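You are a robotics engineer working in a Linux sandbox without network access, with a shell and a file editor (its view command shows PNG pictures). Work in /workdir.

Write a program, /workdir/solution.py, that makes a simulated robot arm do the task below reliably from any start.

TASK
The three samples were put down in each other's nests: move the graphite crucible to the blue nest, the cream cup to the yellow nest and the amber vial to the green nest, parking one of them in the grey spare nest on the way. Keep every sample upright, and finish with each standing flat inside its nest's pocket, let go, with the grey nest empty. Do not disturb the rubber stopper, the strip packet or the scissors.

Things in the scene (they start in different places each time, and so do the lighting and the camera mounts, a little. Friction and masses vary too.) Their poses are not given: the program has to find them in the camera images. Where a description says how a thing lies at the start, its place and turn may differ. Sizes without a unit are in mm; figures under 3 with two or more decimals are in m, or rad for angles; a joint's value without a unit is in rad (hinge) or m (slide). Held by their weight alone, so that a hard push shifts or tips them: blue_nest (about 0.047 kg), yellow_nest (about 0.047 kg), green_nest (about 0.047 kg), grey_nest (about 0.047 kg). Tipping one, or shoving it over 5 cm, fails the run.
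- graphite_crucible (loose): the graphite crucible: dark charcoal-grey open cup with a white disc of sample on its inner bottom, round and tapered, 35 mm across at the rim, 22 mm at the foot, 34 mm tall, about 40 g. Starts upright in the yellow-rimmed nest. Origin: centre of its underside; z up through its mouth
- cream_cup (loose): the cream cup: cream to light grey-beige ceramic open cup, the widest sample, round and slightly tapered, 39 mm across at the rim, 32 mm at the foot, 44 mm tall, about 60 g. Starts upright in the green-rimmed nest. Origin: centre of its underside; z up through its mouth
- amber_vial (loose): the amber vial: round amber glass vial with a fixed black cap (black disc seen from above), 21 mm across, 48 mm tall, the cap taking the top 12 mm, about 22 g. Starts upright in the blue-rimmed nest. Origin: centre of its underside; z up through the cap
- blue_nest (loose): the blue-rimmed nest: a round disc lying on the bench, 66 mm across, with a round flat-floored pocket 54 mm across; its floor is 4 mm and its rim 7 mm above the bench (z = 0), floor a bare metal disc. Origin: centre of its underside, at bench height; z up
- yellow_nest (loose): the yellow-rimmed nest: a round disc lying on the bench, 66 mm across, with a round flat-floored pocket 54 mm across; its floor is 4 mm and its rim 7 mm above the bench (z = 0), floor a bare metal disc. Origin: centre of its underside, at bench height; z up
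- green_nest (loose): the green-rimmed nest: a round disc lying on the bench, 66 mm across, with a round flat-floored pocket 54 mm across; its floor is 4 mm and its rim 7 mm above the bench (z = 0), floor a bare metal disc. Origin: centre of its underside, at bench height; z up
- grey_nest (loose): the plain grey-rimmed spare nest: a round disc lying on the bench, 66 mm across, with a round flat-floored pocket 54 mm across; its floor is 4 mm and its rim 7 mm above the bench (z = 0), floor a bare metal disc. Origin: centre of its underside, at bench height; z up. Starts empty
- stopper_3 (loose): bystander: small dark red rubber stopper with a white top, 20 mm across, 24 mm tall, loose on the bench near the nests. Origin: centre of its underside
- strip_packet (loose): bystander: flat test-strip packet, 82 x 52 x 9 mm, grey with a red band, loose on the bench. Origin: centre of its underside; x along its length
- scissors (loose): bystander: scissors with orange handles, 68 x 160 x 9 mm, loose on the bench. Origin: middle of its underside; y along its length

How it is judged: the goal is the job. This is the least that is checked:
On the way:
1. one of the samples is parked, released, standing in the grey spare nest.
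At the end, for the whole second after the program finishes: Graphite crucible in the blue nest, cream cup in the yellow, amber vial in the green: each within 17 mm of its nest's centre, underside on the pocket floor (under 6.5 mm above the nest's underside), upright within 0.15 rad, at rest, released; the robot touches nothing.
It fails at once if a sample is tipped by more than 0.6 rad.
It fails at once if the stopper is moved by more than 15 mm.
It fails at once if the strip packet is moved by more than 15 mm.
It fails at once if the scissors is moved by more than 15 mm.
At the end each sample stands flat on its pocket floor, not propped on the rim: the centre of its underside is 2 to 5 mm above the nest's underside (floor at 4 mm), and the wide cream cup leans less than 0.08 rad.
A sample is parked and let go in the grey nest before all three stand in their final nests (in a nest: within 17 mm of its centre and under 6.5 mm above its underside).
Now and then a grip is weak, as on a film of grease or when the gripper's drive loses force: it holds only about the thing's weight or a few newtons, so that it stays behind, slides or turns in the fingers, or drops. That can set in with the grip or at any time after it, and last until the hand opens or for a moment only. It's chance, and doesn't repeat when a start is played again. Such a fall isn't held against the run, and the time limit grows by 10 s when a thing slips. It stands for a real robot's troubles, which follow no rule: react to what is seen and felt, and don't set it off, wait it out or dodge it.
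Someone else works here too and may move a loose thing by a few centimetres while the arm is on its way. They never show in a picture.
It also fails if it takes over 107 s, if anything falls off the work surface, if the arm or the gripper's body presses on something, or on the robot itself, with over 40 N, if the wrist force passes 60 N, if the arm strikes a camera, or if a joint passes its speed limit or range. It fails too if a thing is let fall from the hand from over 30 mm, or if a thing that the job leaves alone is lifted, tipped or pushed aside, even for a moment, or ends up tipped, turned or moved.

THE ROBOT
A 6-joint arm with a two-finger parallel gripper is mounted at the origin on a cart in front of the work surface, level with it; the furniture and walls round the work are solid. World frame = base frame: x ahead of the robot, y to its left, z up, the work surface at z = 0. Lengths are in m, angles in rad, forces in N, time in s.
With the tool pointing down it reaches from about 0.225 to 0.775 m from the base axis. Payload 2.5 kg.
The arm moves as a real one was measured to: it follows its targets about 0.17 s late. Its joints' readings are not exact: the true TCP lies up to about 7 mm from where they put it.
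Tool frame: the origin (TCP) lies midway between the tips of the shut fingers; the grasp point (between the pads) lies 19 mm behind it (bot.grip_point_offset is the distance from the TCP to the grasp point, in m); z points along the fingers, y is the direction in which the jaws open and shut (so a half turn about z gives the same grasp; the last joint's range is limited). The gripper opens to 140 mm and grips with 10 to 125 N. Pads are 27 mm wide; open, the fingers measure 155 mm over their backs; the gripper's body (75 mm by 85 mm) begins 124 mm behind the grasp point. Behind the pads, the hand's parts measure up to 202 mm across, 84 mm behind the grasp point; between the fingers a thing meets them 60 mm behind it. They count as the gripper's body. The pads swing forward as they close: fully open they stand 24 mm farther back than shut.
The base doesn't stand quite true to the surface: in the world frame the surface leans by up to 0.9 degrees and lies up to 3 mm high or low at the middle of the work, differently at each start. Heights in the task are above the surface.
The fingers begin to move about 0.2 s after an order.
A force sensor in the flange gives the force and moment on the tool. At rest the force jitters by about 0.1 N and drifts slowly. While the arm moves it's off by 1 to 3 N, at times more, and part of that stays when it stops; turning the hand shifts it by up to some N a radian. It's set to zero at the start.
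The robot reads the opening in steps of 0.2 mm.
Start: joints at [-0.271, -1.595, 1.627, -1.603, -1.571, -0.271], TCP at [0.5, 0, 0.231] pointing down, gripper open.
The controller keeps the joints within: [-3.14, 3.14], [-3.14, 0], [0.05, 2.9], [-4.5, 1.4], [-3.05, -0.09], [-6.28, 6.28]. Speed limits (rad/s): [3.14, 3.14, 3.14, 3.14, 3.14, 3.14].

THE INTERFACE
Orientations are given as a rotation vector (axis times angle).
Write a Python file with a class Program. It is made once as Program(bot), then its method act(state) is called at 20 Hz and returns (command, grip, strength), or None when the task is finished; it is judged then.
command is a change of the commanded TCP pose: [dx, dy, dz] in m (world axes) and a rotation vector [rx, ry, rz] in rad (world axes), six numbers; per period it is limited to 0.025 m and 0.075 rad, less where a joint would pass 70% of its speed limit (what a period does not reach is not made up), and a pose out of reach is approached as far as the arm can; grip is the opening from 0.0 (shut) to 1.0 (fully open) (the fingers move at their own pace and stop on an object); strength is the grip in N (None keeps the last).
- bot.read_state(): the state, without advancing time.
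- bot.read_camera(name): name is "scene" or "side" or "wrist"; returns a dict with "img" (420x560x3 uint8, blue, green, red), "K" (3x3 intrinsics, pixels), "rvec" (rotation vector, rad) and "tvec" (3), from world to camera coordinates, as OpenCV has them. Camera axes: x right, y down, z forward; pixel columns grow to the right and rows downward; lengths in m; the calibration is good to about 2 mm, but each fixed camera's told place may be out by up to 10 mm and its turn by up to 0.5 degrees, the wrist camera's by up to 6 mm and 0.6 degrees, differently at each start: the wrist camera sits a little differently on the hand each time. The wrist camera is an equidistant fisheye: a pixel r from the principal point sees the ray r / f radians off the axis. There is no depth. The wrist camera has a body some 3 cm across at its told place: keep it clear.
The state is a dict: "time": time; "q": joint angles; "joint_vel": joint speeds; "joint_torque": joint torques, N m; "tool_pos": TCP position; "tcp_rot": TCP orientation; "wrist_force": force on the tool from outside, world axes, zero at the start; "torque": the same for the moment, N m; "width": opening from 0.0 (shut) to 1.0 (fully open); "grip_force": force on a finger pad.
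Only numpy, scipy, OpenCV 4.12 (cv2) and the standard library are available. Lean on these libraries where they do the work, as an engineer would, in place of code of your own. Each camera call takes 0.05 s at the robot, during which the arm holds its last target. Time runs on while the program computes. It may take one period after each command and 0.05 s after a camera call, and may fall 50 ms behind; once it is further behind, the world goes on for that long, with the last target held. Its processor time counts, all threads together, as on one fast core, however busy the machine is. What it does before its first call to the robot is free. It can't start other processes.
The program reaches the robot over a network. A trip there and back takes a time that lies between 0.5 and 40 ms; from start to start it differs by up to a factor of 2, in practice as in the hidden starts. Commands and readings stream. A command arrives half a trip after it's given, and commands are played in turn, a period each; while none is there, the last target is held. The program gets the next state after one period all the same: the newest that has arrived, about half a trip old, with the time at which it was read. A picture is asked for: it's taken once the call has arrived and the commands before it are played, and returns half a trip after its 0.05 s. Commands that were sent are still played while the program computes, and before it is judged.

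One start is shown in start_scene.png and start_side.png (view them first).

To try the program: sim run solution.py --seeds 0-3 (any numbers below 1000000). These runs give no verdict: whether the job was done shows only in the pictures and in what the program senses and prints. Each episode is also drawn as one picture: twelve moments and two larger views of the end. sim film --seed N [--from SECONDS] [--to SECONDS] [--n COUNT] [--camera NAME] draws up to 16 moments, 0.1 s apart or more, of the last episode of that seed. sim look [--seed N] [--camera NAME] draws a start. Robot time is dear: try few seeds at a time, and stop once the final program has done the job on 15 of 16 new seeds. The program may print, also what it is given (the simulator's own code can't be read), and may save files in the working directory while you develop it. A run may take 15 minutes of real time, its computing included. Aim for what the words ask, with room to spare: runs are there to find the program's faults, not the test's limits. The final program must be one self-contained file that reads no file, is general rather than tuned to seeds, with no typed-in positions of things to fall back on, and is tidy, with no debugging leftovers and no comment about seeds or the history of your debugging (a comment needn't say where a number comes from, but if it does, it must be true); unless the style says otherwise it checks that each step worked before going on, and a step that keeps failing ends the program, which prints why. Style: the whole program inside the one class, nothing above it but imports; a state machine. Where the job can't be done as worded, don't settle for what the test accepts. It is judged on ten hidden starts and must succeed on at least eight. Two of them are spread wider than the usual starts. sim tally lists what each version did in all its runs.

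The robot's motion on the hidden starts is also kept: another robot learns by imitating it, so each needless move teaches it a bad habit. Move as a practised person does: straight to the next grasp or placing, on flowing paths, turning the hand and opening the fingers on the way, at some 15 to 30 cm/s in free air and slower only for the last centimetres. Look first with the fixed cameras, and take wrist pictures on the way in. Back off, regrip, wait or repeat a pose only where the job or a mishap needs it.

View /workdir/start_scene.png

View /workdir/start_side.png

```bash
cd /workdir; ls -la; sim --help; sim run --help; sim look --help; sim film --help; nproc; python3 -V
```

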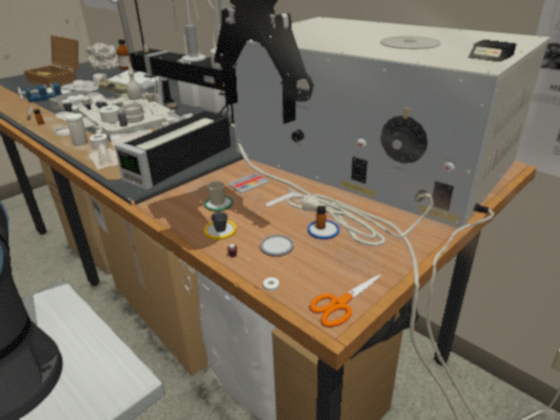

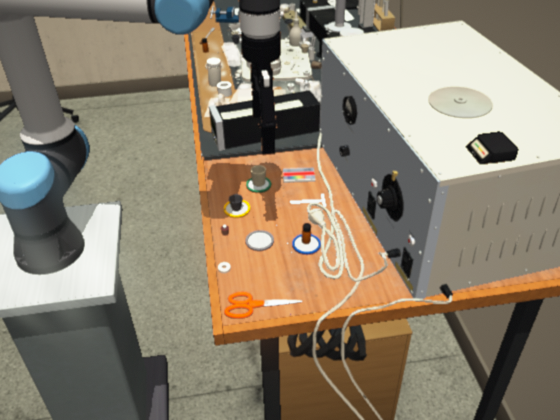

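```text
total 668
drwxr-xr-x  3 agent agent   4096 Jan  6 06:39 .
drwxr-xr-x 23 root  root    4096 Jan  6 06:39 ..
drwxr-xr-x  2 agent agent   4096 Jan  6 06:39 pics
-rw-r--r--  1 agent agent 364190 Jan  1  1970 start_scene.png
-rw-r--r--  1 agent agent 306479 Jan  1  1970 start_side.png
usage: sim [-h] {run,look,film,tally} ...

positional arguments:
  {run,look,film,tally}

options:
  -h, --help            show this help message and exit
usage: sim run [-h] [--seeds SEEDS] [--film] program

positional arguments:
  program

options:
  -h, --help     show this help message and exit
  --seeds SEEDS
  --film
usage: sim look [-h] [--seed SEED] [--camera CAMERA]

options:
  -h, --help       show this help message and exit
  --seed SEED
  --camera CAMERA
usage: sim film [-h] [--seed SEED] [--from START] [--to STOP] [--n N]
                [--camera CAMERA]

options:
  -h, --help       show this help message and exit
  --seed SEED
  --from START
  --to STOP
  --n N
  --camera CAMERA
4
Python 3.13.15
```

```bash
cd /workdir; mkdir -p dev; cat > dev/grab.py <<'E'
import numpy as np, pickle, time, os
class Program:
    def __init__(s,bot):
        s.bot=bot
        d={n:bot.read_camera(n) for n in ("scene","side","wrist")}
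        d['state']=bot.read_state()
        print([a for a in dir(bot) if a[0]!='_'], bot.grip_point_offset)
        print(d['state'])
        for n in ("scene","side","wrist"):
            print(n,{k:v for k,v in d[n].items() if k!='img'})
        pickle.dump(d,open('/workdir/dev/g_%d.pkl'%(time.time()*1000),'wb'))
    def act(s,st): return None
E
sim run dev/grab.py --seeds 0-0; ls dev pics; sim look --seed 0 --camera wrist; sim tally
```

```text
seed 0: ran (1.5 s)
  peaks (forces smoothed over 0.04 s; joint_speed as a share of its limit): {'wrist_N': 0.02, 'joint_speed': 0.0}
  printed:
    ['MotionError', 'grip_point_offset', 'read_camera', 'read_state'] 0.0188
    {'time': 0.1917, 'q': array([-0.271296, -1.5945  ,  1.627188, -1.6035  , -1.5708  , -0.271308]), 'joint_vel': array([-5.68403109e-04,  2.88584243e-04,  1.54591911e-03, -6.96637790e-04,
           -1.14154895e-06,  2.43083764e-04]), 'joint_torque': array([-2.10992961e-01, -2.26950366e+01, -2.36974256e+01, -2.60561991e+00,
            1.09514975e-02, -2.63489947e-04]), 'tool_pos': array([5.00012578e-01, 5.43525210e-06, 2.31204763e-01]), 'tcp_rot': array([3.14158491e+00, 1.88494643e-05, 2.21726079e-05]), 'wrist_force': array([0.10144816, 0.0377104 , 0.02060662]), 'torque': array([0.01037429, 0.00171833, 0.00633544]), 'grip_force': 0.0, 'width': 1.0003499999999999}
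    scene {'K': array([[443.791258  ,   0.        , 281.6339067 ],
           [  0.        , 443.791258  , 209.71937802],
           [  0.        ,   0.        ,   1.        ]]), 'rvec': array([ 1.95261085, -0.82062314,  0.42676085]), 'tvec': array([-0.38133753,  0.21603345,  0.62737723])}
    side {'K': array([[574.19253879,   0.        , 274.66269067],
           [  0.        , 574.19253879, 207.24562423],
           [  0.        ,   0.        ,   1.        ]]), 'rvec': array([ 2.26538806, -0.21682545,  0.06803763]), 'tvec': array([-0.5068171 ,  0.08655975,  1.28686517])}
    wrist {'K': array([[325.1922621 ,   0.        , 280.25192989],
           [  0.        , 325.1922621 , 213.08945045],
           [  0.        ,   0.        ,   1.        ]]), 'rvec': array([-2.1025752 ,  2.10382188,  0.23638514]), 'tvec': array([0.0075497 , 0.4589368 , 0.57134893])}
1 run
dev:
g_1799217594690.pkl
grab.py

pics:
picture: /workdir/pics/look_1.png
version 1, dev/grab.py: 1 runs, on seeds 0; peak wrist force 0 N, highest fall 0 mm, largest shift of a thing to be left alone 0 mm
The program as it stands hasn't run.
```

```bash
cd /workdir; mv dev/g_1*.pkl dev/s0.pkl; for s in 1 2 3 4 5 6 7; do sim run dev/grab.py --seeds $s-$s >/dev/null; mv dev/g_1*.pkl dev/s$s.pkl; done
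cat > dev/v.py <<'E'
import pickle,cv2,numpy as np
from scipy.spatial.transform import Rotation as R
for n in ('scene','side','wrist'):
    ims=[]
    for s in range(8):
        d=pickle.load(open(f'dev/s{s}.pkl','rb'));c=d[n]
        Rm=R.from_rotvec(c['rvec']).as_matrix()
        print(n,s,(-Rm.T@c['tvec']).round(4),Rm[2].round(3),c['K'][0,0].round(1))
        ims.append(c['img'])
    ims.append(ims[0]*0)
    cv2.imwrite(f'dev/{n}.png',np.vstack([np.hstack(ims[i:i+3]) for i in (0,3,6)]))
E
python3 dev/v.py
```

View /workdir/dev/wrist.png

View /workdir/dev/side.png

View /workdir/dev/scene.png

```text
scene 0 [-0.0198 -0.5926  0.4839] [ 0.593  0.634 -0.495] 443.8
scene 1 [ 0.004  -0.5686  0.4916] [ 0.596  0.625 -0.505] 443.8
scene 2 [-0.0271 -0.5907  0.4825] [ 0.598  0.627 -0.498] 443.8
scene 3 [-0.0223 -0.5751  0.4822] [ 0.594  0.64  -0.488] 443.8
scene 4 [-0.0044 -0.562   0.5191] [ 0.587  0.605 -0.538] 443.8
scene 5 [-0.011  -0.5645  0.4777] [ 0.617  0.63  -0.472] 443.8
scene 6 [ 0.0043 -0.5586  0.5173] [ 0.591  0.623 -0.512] 443.8
scene 7 [-0.0383 -0.5843  0.4709] [ 0.633  0.622 -0.46 ] 443.8
side 0 [ 0.3537 -1.0042  0.887 ] [ 0.121  0.752 -0.647] 574.2
side 1 [ 0.3826 -0.9914  0.9188] [ 0.102  0.726 -0.68 ] 574.2
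side 2 [ 0.375  -1.0042  0.9008] [ 0.123  0.761 -0.638] 574.2
side 3 [ 0.3395 -0.9994  0.9002] [ 0.144  0.741 -0.656] 574.2
side 4 [ 0.3681 -0.9899  0.9239] [ 0.123  0.736 -0.666] 574.2
side 5 [ 0.3802 -1.0143  0.8907] [ 0.099  0.764 -0.638] 574.2
side 6 [ 0.3645 -1.0005  0.9215] [ 0.121  0.746 -0.654] 574.2
side 7 [ 0.3481 -1.0243  0.8772] [ 0.125  0.766 -0.631] 574.2
wrist 0 [0.5742 0.0071 0.4553] [-0.222  0.    -0.975] 325.2
wrist 1 [0.5742 0.0071 0.4553] [-0.222  0.    -0.975] 325.2
wrist 2 [0.5742 0.0071 0.4553] [-0.222  0.    -0.975] 325.2
wrist 3 [0.5742 0.0071 0.4553] [-0.222  0.    -0.975] 325.2
wrist 4 [0.5742 0.0071 0.4553] [-0.222  0.    -0.975] 325.2
wrist 5 [0.5742 0.0071 0.4553] [-0.222  0.    -0.975] 325.2
wrist 6 [0.5742 0.0071 0.4553] [-0.222  0.    -0.975] 325.2
wrist 7 [0.5742 0.0071 0.4553] [-0.222  0.    -0.975] 325.2
```

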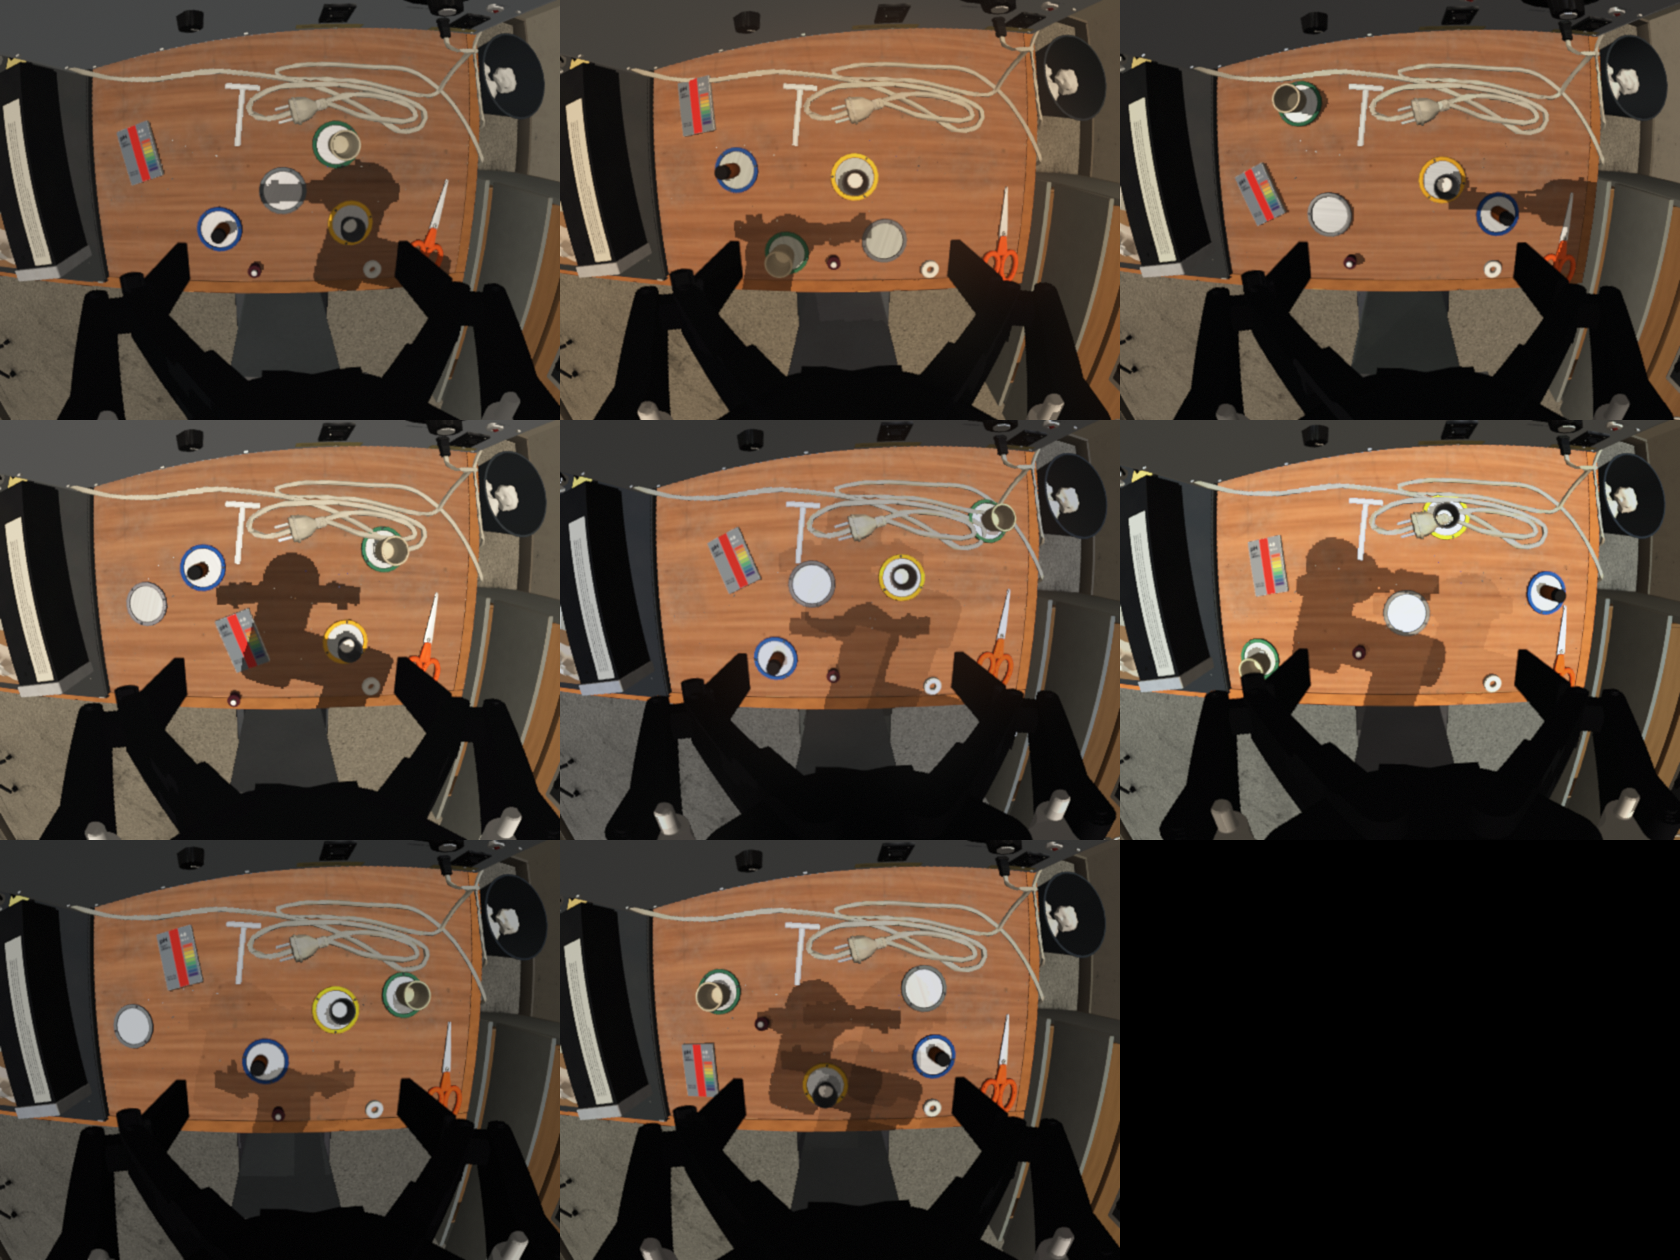

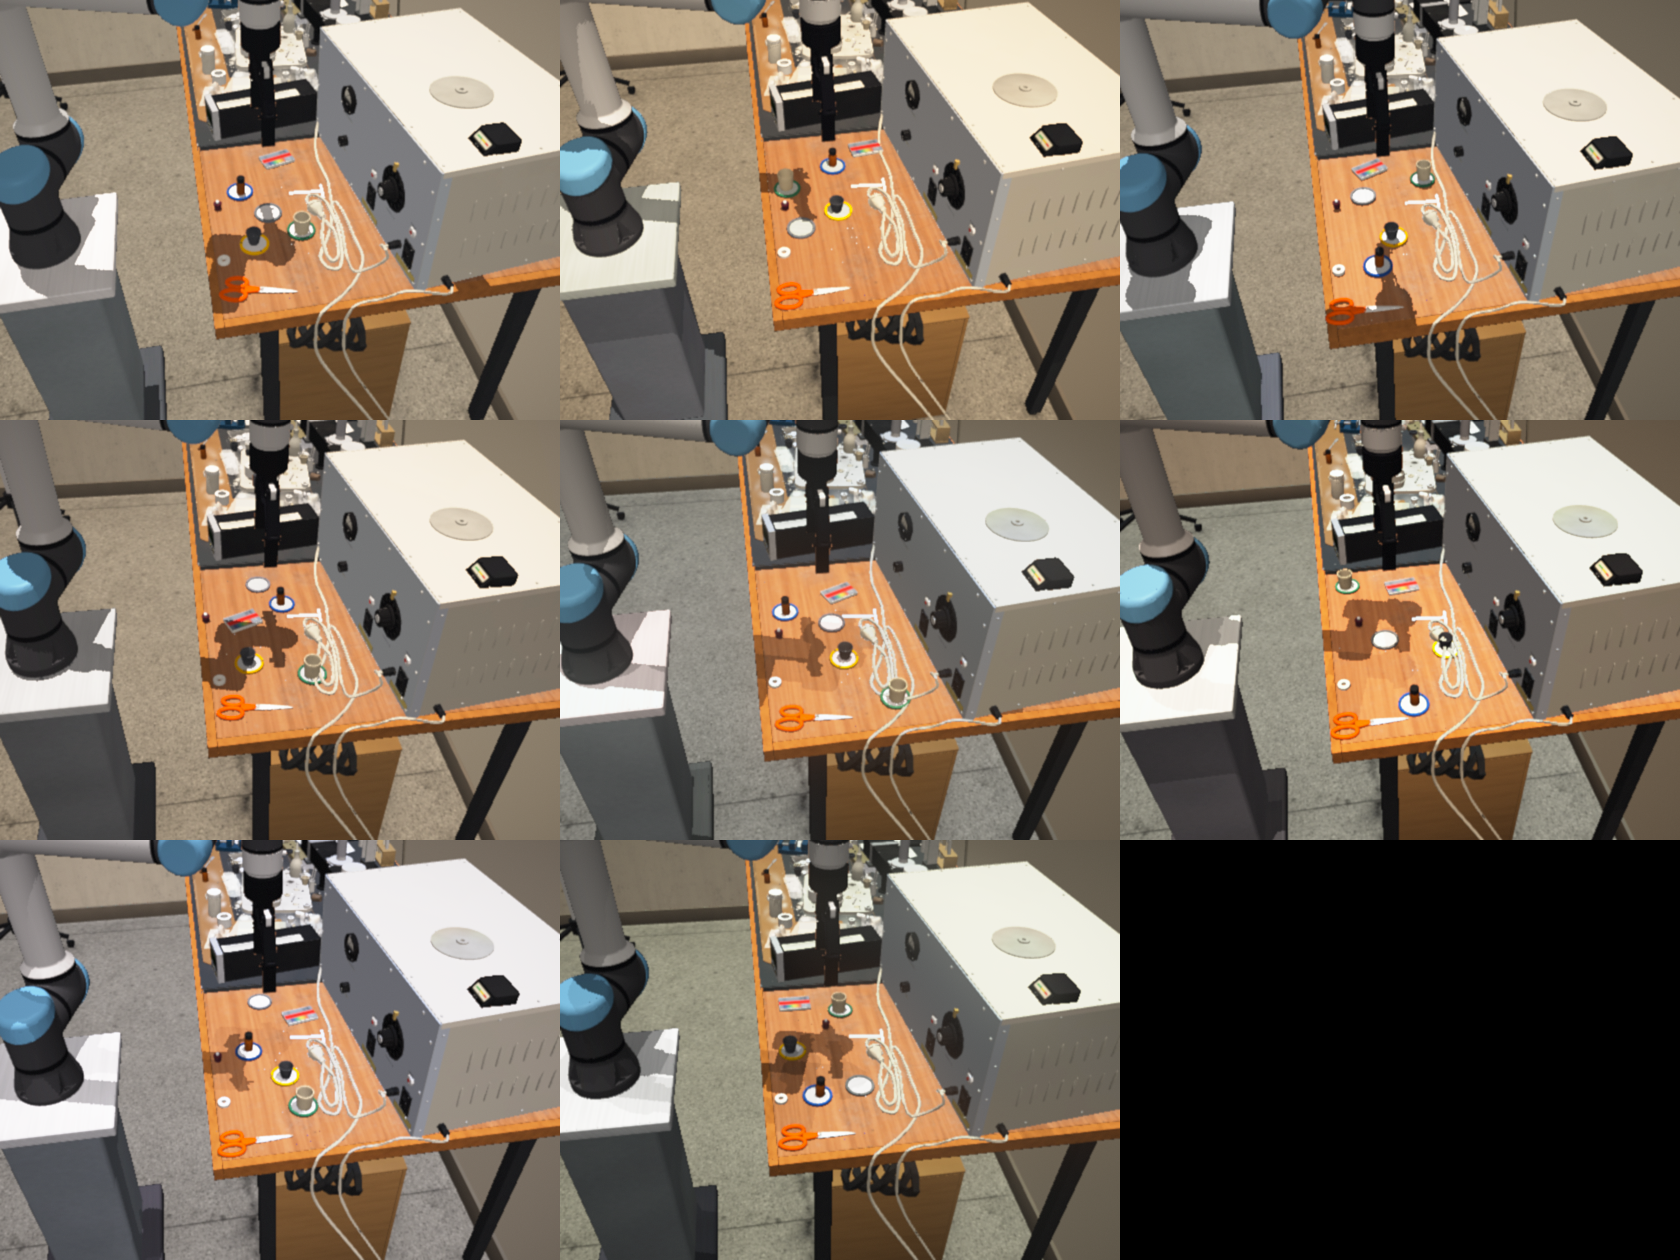

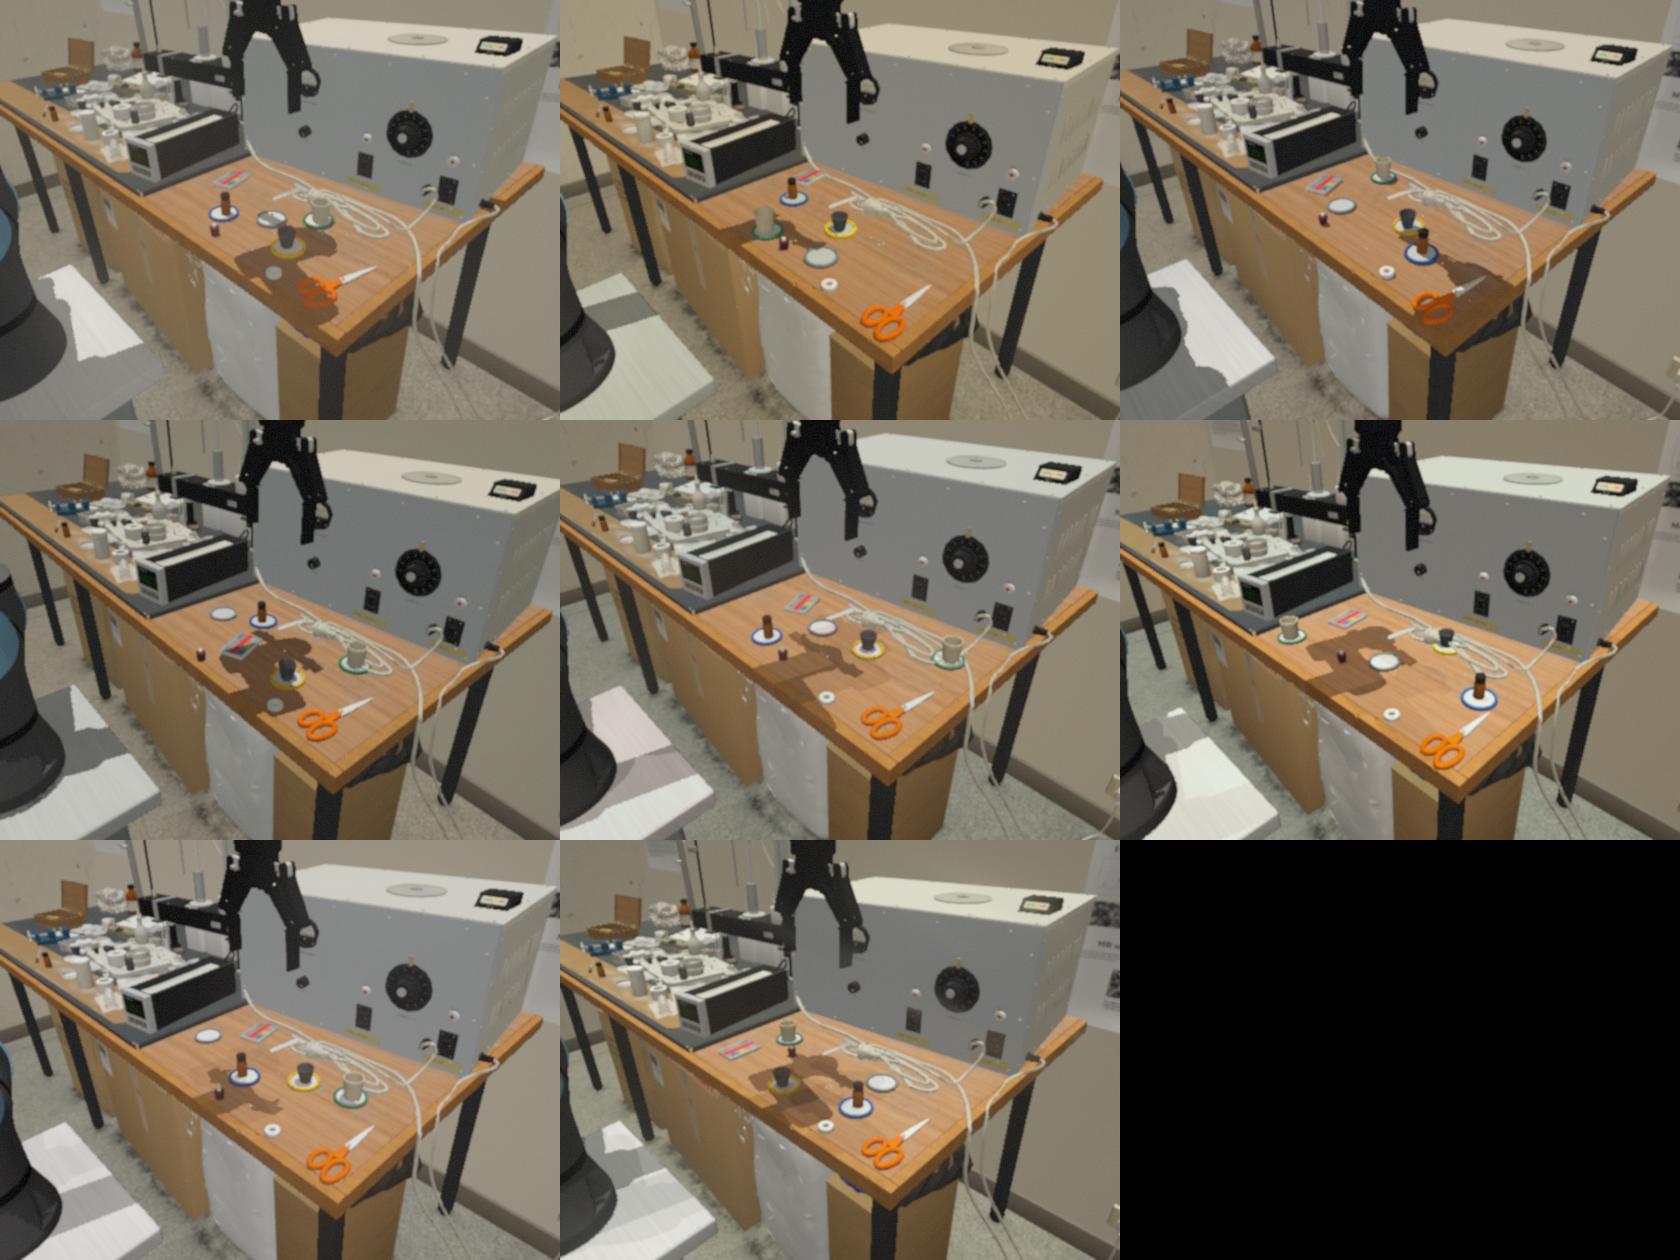

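```bash
cd /workdir; cat > dev/c.py <<'E'
import pickle,cv2,numpy as np
from scipy.spatial.transform import Rotation as R
def proj(c,P,fish):
    X=P@R.from_rotvec(c['rvec']).as_matrix().T+c['tvec'];K=c['K']
    if fish:
        r=np.hypot(X[...,0],X[...,1]);s=np.arctan2(r,X[...,2])/np.maximum(r,1e-9)
    else: s=1/X[...,2]
    return X[...,:2]*s[...,None]*K[0,0]+K[:2,2]
def ortho(c,fish,z=0.006,res=0.001,x=(0.3,0.8),y=(-0.35,0.35)):
    xs=np.arange(x[1],x[0],-res);ys=np.arange(y[1],y[0],-res)
    X,Y=np.meshgrid(xs,ys,indexing='ij')
    uv=proj(c,np.dstack([X,Y,X*0+z]),fish).astype(np.float32)
    return cv2.remap(c['img'],uv,None,cv2.INTER_CUBIC)
E
cat > dev/v2.py <<'E'
from c import *
rows=[]
for s in (0,4,5):
    d=pickle.load(open(f'dev/s{s}.pkl','rb'))
    r=[ortho(d[n],n=='wrist') for n in ('wrist','side','scene')]
    for im in r:
        for k in range(0,700,100): cv2.line(im,(k+50,0),(k+50,8),(0,255,0))
        for k in range(0,500,100): cv2.line(im,(0,k),(8,k),(0,255,0))
    rows.append(np.hstack(r))
cv2.imwrite('dev/o.png',np.vstack(rows))
ims=[]
for s in (0,5):
  d=pickle.load(open(f'dev/s{s}.pkl','rb'))
  ims.append(cv2.resize(d['wrist']['img'][60:300,100:480],None,fx=3,fy=3,interpolation=cv2.INTER_CUBIC))
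cv2.imwrite('dev/z.png',np.vstack(ims))
E
python3 dev/v2.py
```

View /workdir/dev/o.png

View /workdir/dev/z.png

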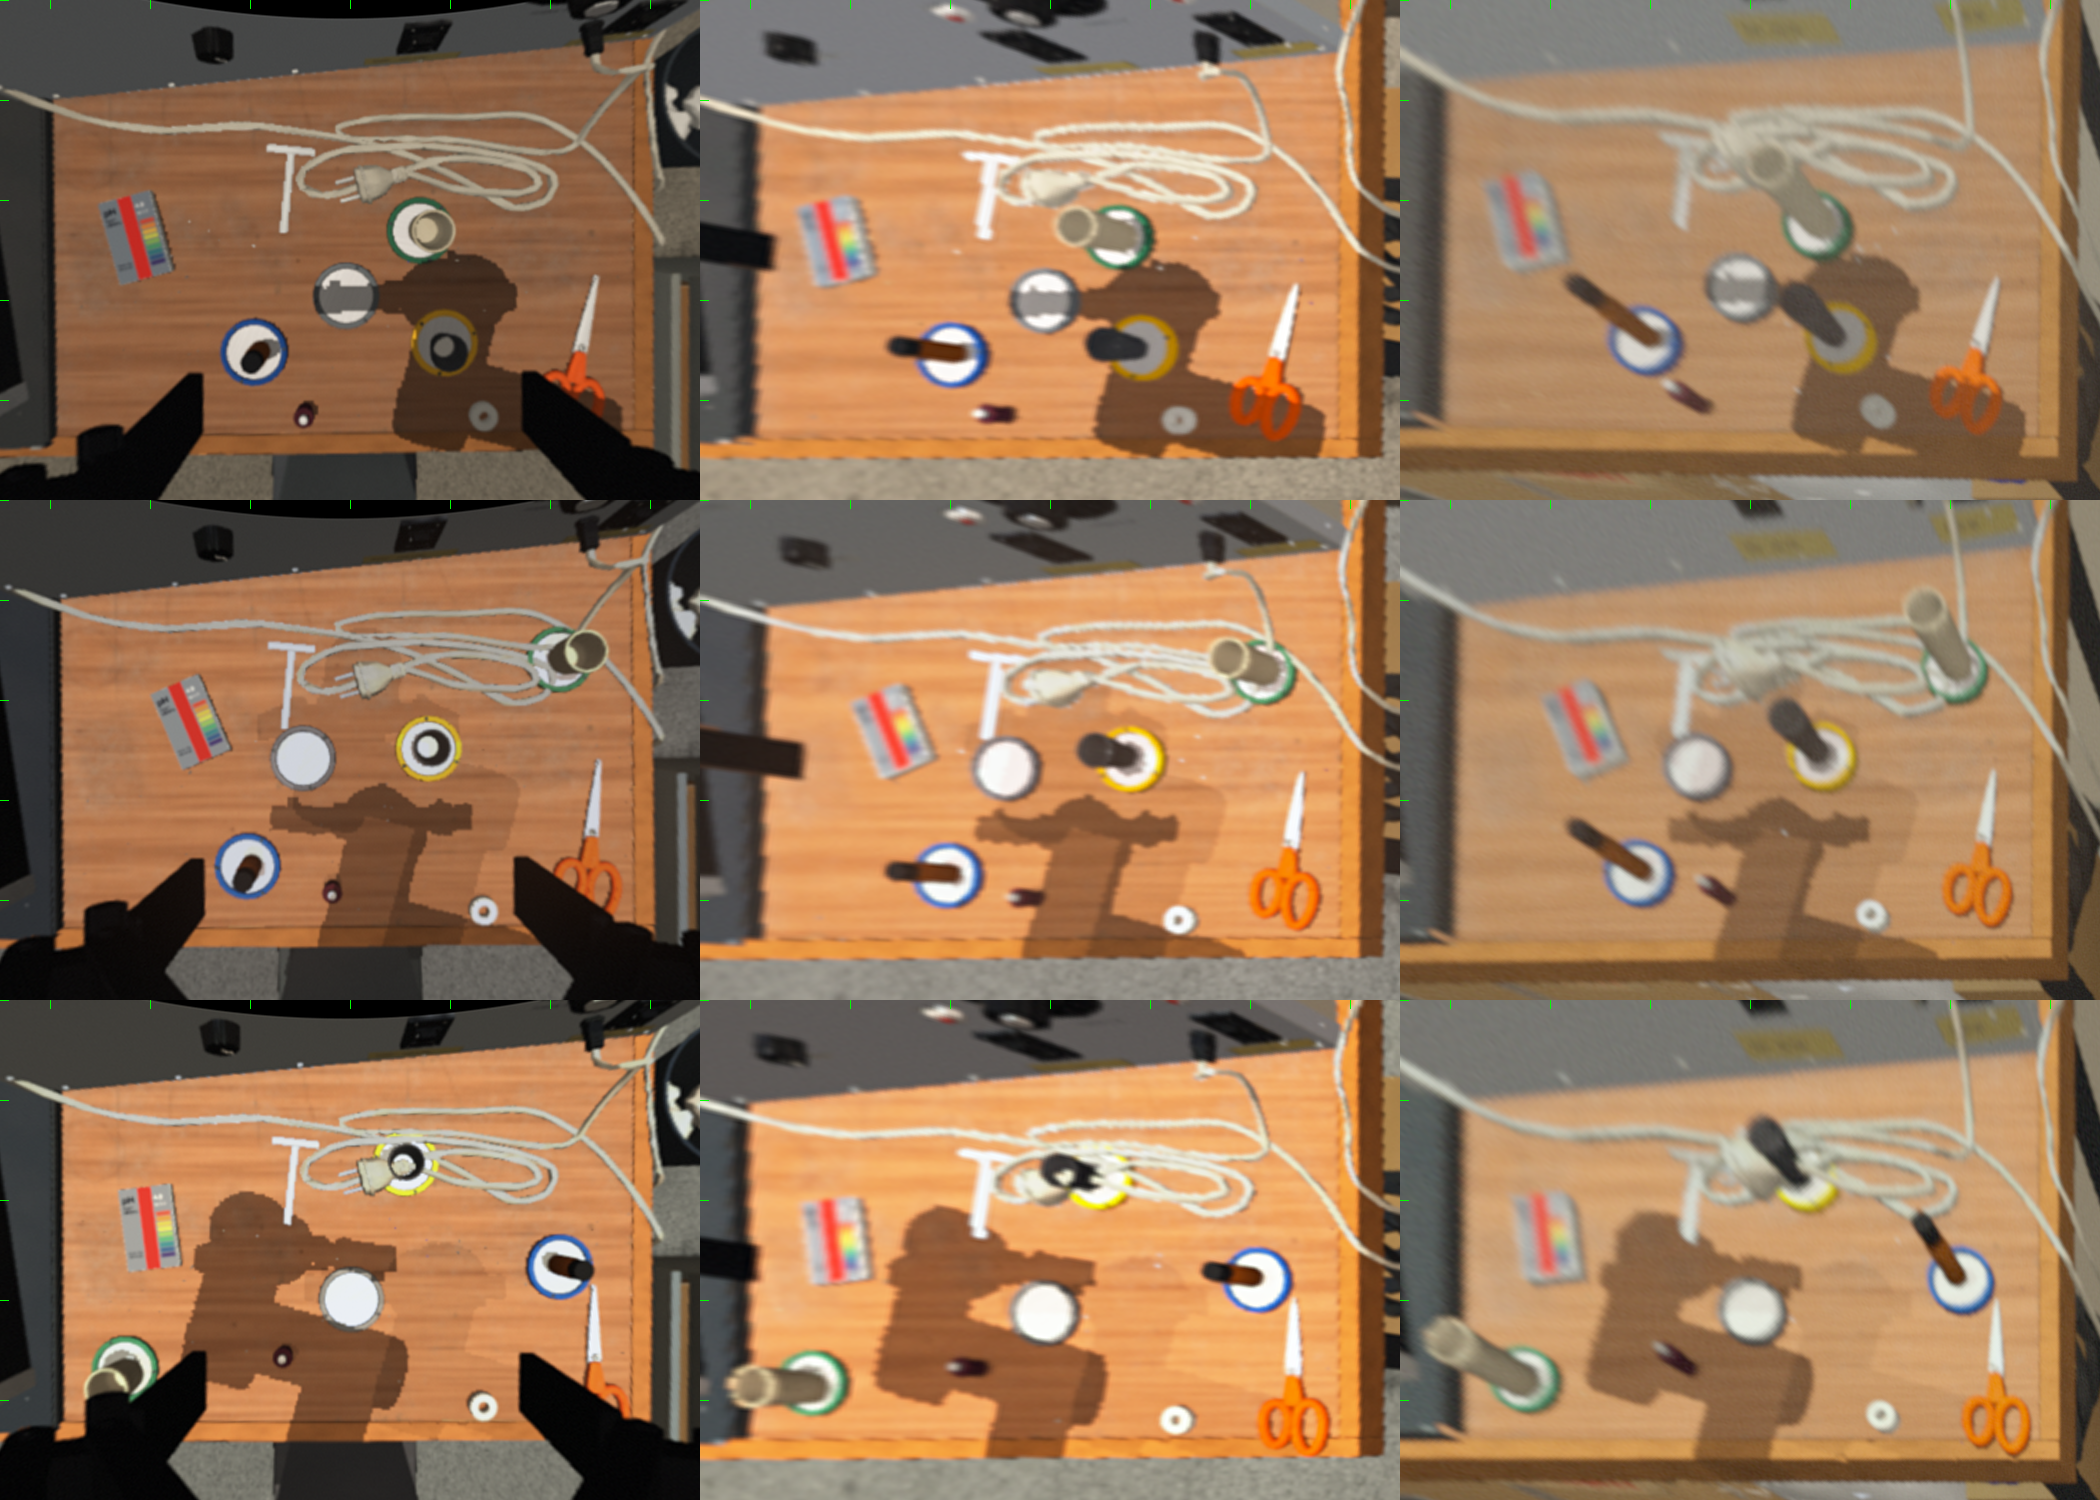

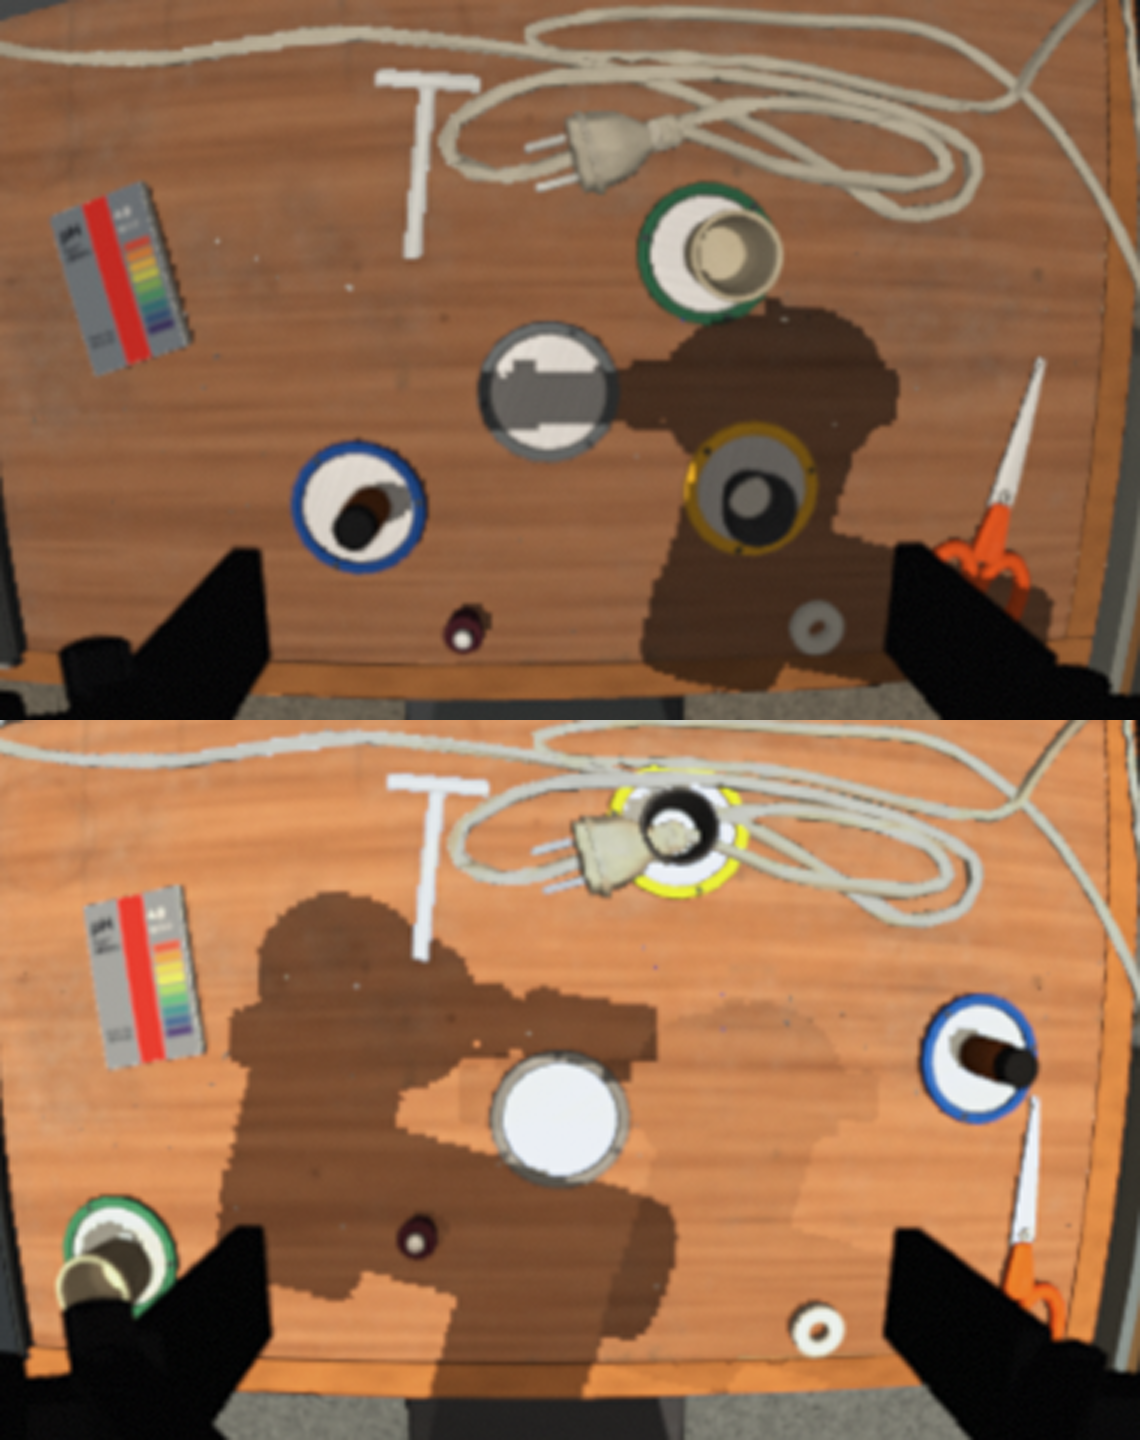

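```bash
cd /workdir; cat > dev/v3.py <<'E'
from c import *
rows=[]
for s in (1,5,3):
    d=pickle.load(open(f'dev/s{s}.pkl','rb'));c=d['wrist'];st=d['state']
    Rt=R.from_rotvec(st['tcp_rot']).as_matrix();p=st['tool_pos']
    Rc=R.from_rotvec(c['rvec']).as_matrix()
    print('cam in tool',Rt.T@(-Rc.T@c['tvec']-p),(Rc@Rt).round(4), c['K'])
    r=[]
    for sg,x0 in ((-1,90),(1,360)):
        im=(255*(c['img']/255.)**0.5).astype(np.uint8)
        im=cv2.resize(im[220:340,x0:x0+130],None,fx=6,fy=6,interpolation=cv2.INTER_CUBIC)[:560]
        P=np.array([[x,sg*y,z] for x in(-.0135,.0135) for y in(.07,.0775) for z in(-.024,-.044,-.064)])
        for u in proj(c,P@Rt.T+p,True): cv2.circle(im,tuple(((u-(x0,220)+.5)*6).astype(int).tolist()),3,(0,255,0),-1)
        r.append(im)
    rows.append(np.hstack(r))
cv2.imwrite('dev/z.png',np.vstack(rows))
d=pickle.load(open(f'dev/s0.pkl','rb'))
cv2.imwrite('dev/o.png',np.vstack([cv2.resize(d[n]['img'],None,fx=2,fy=2,interpolation=cv2.INTER_CUBIC) for n in ('scene','side')]))
E
python3 dev/v3.py
```

View /workdir/dev/z.png

View /workdir/dev/o.png

```text
cam in tool [ 0.07422062 -0.00714929 -0.22413911] [[-6.000e-04  1.000e+00  1.000e-04]
 [-9.751e-01 -5.000e-04 -2.218e-01]
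 [-2.218e-01 -3.000e-04  9.751e-01]] [[325.1922621    0.         280.25192989]
 [  0.         325.1922621  213.08945045]
 [  0.           0.           1.        ]]
cam in tool [ 0.07422471 -0.00713345 -0.22411685] [[-6.000e-04  1.000e+00  1.000e-04]
 [-9.751e-01 -5.000e-04 -2.218e-01]
 [-2.218e-01 -3.000e-04  9.751e-01]] [[325.1922621    0.         280.25192989]
 [  0.         325.1922621  213.08945045]
 [  0.           0.           1.        ]]
cam in tool [ 0.07422322 -0.00713941 -0.22413175] [[-6.000e-04  1.000e+00  1.000e-04]
 [-9.751e-01 -6.000e-04 -2.218e-01]
 [-2.218e-01 -3.000e-04  9.751e-01]] [[325.1922621    0.         280.25192989]
 [  0.         325.1922621  213.08945045]
 [  0.           0.           1.        ]]
```

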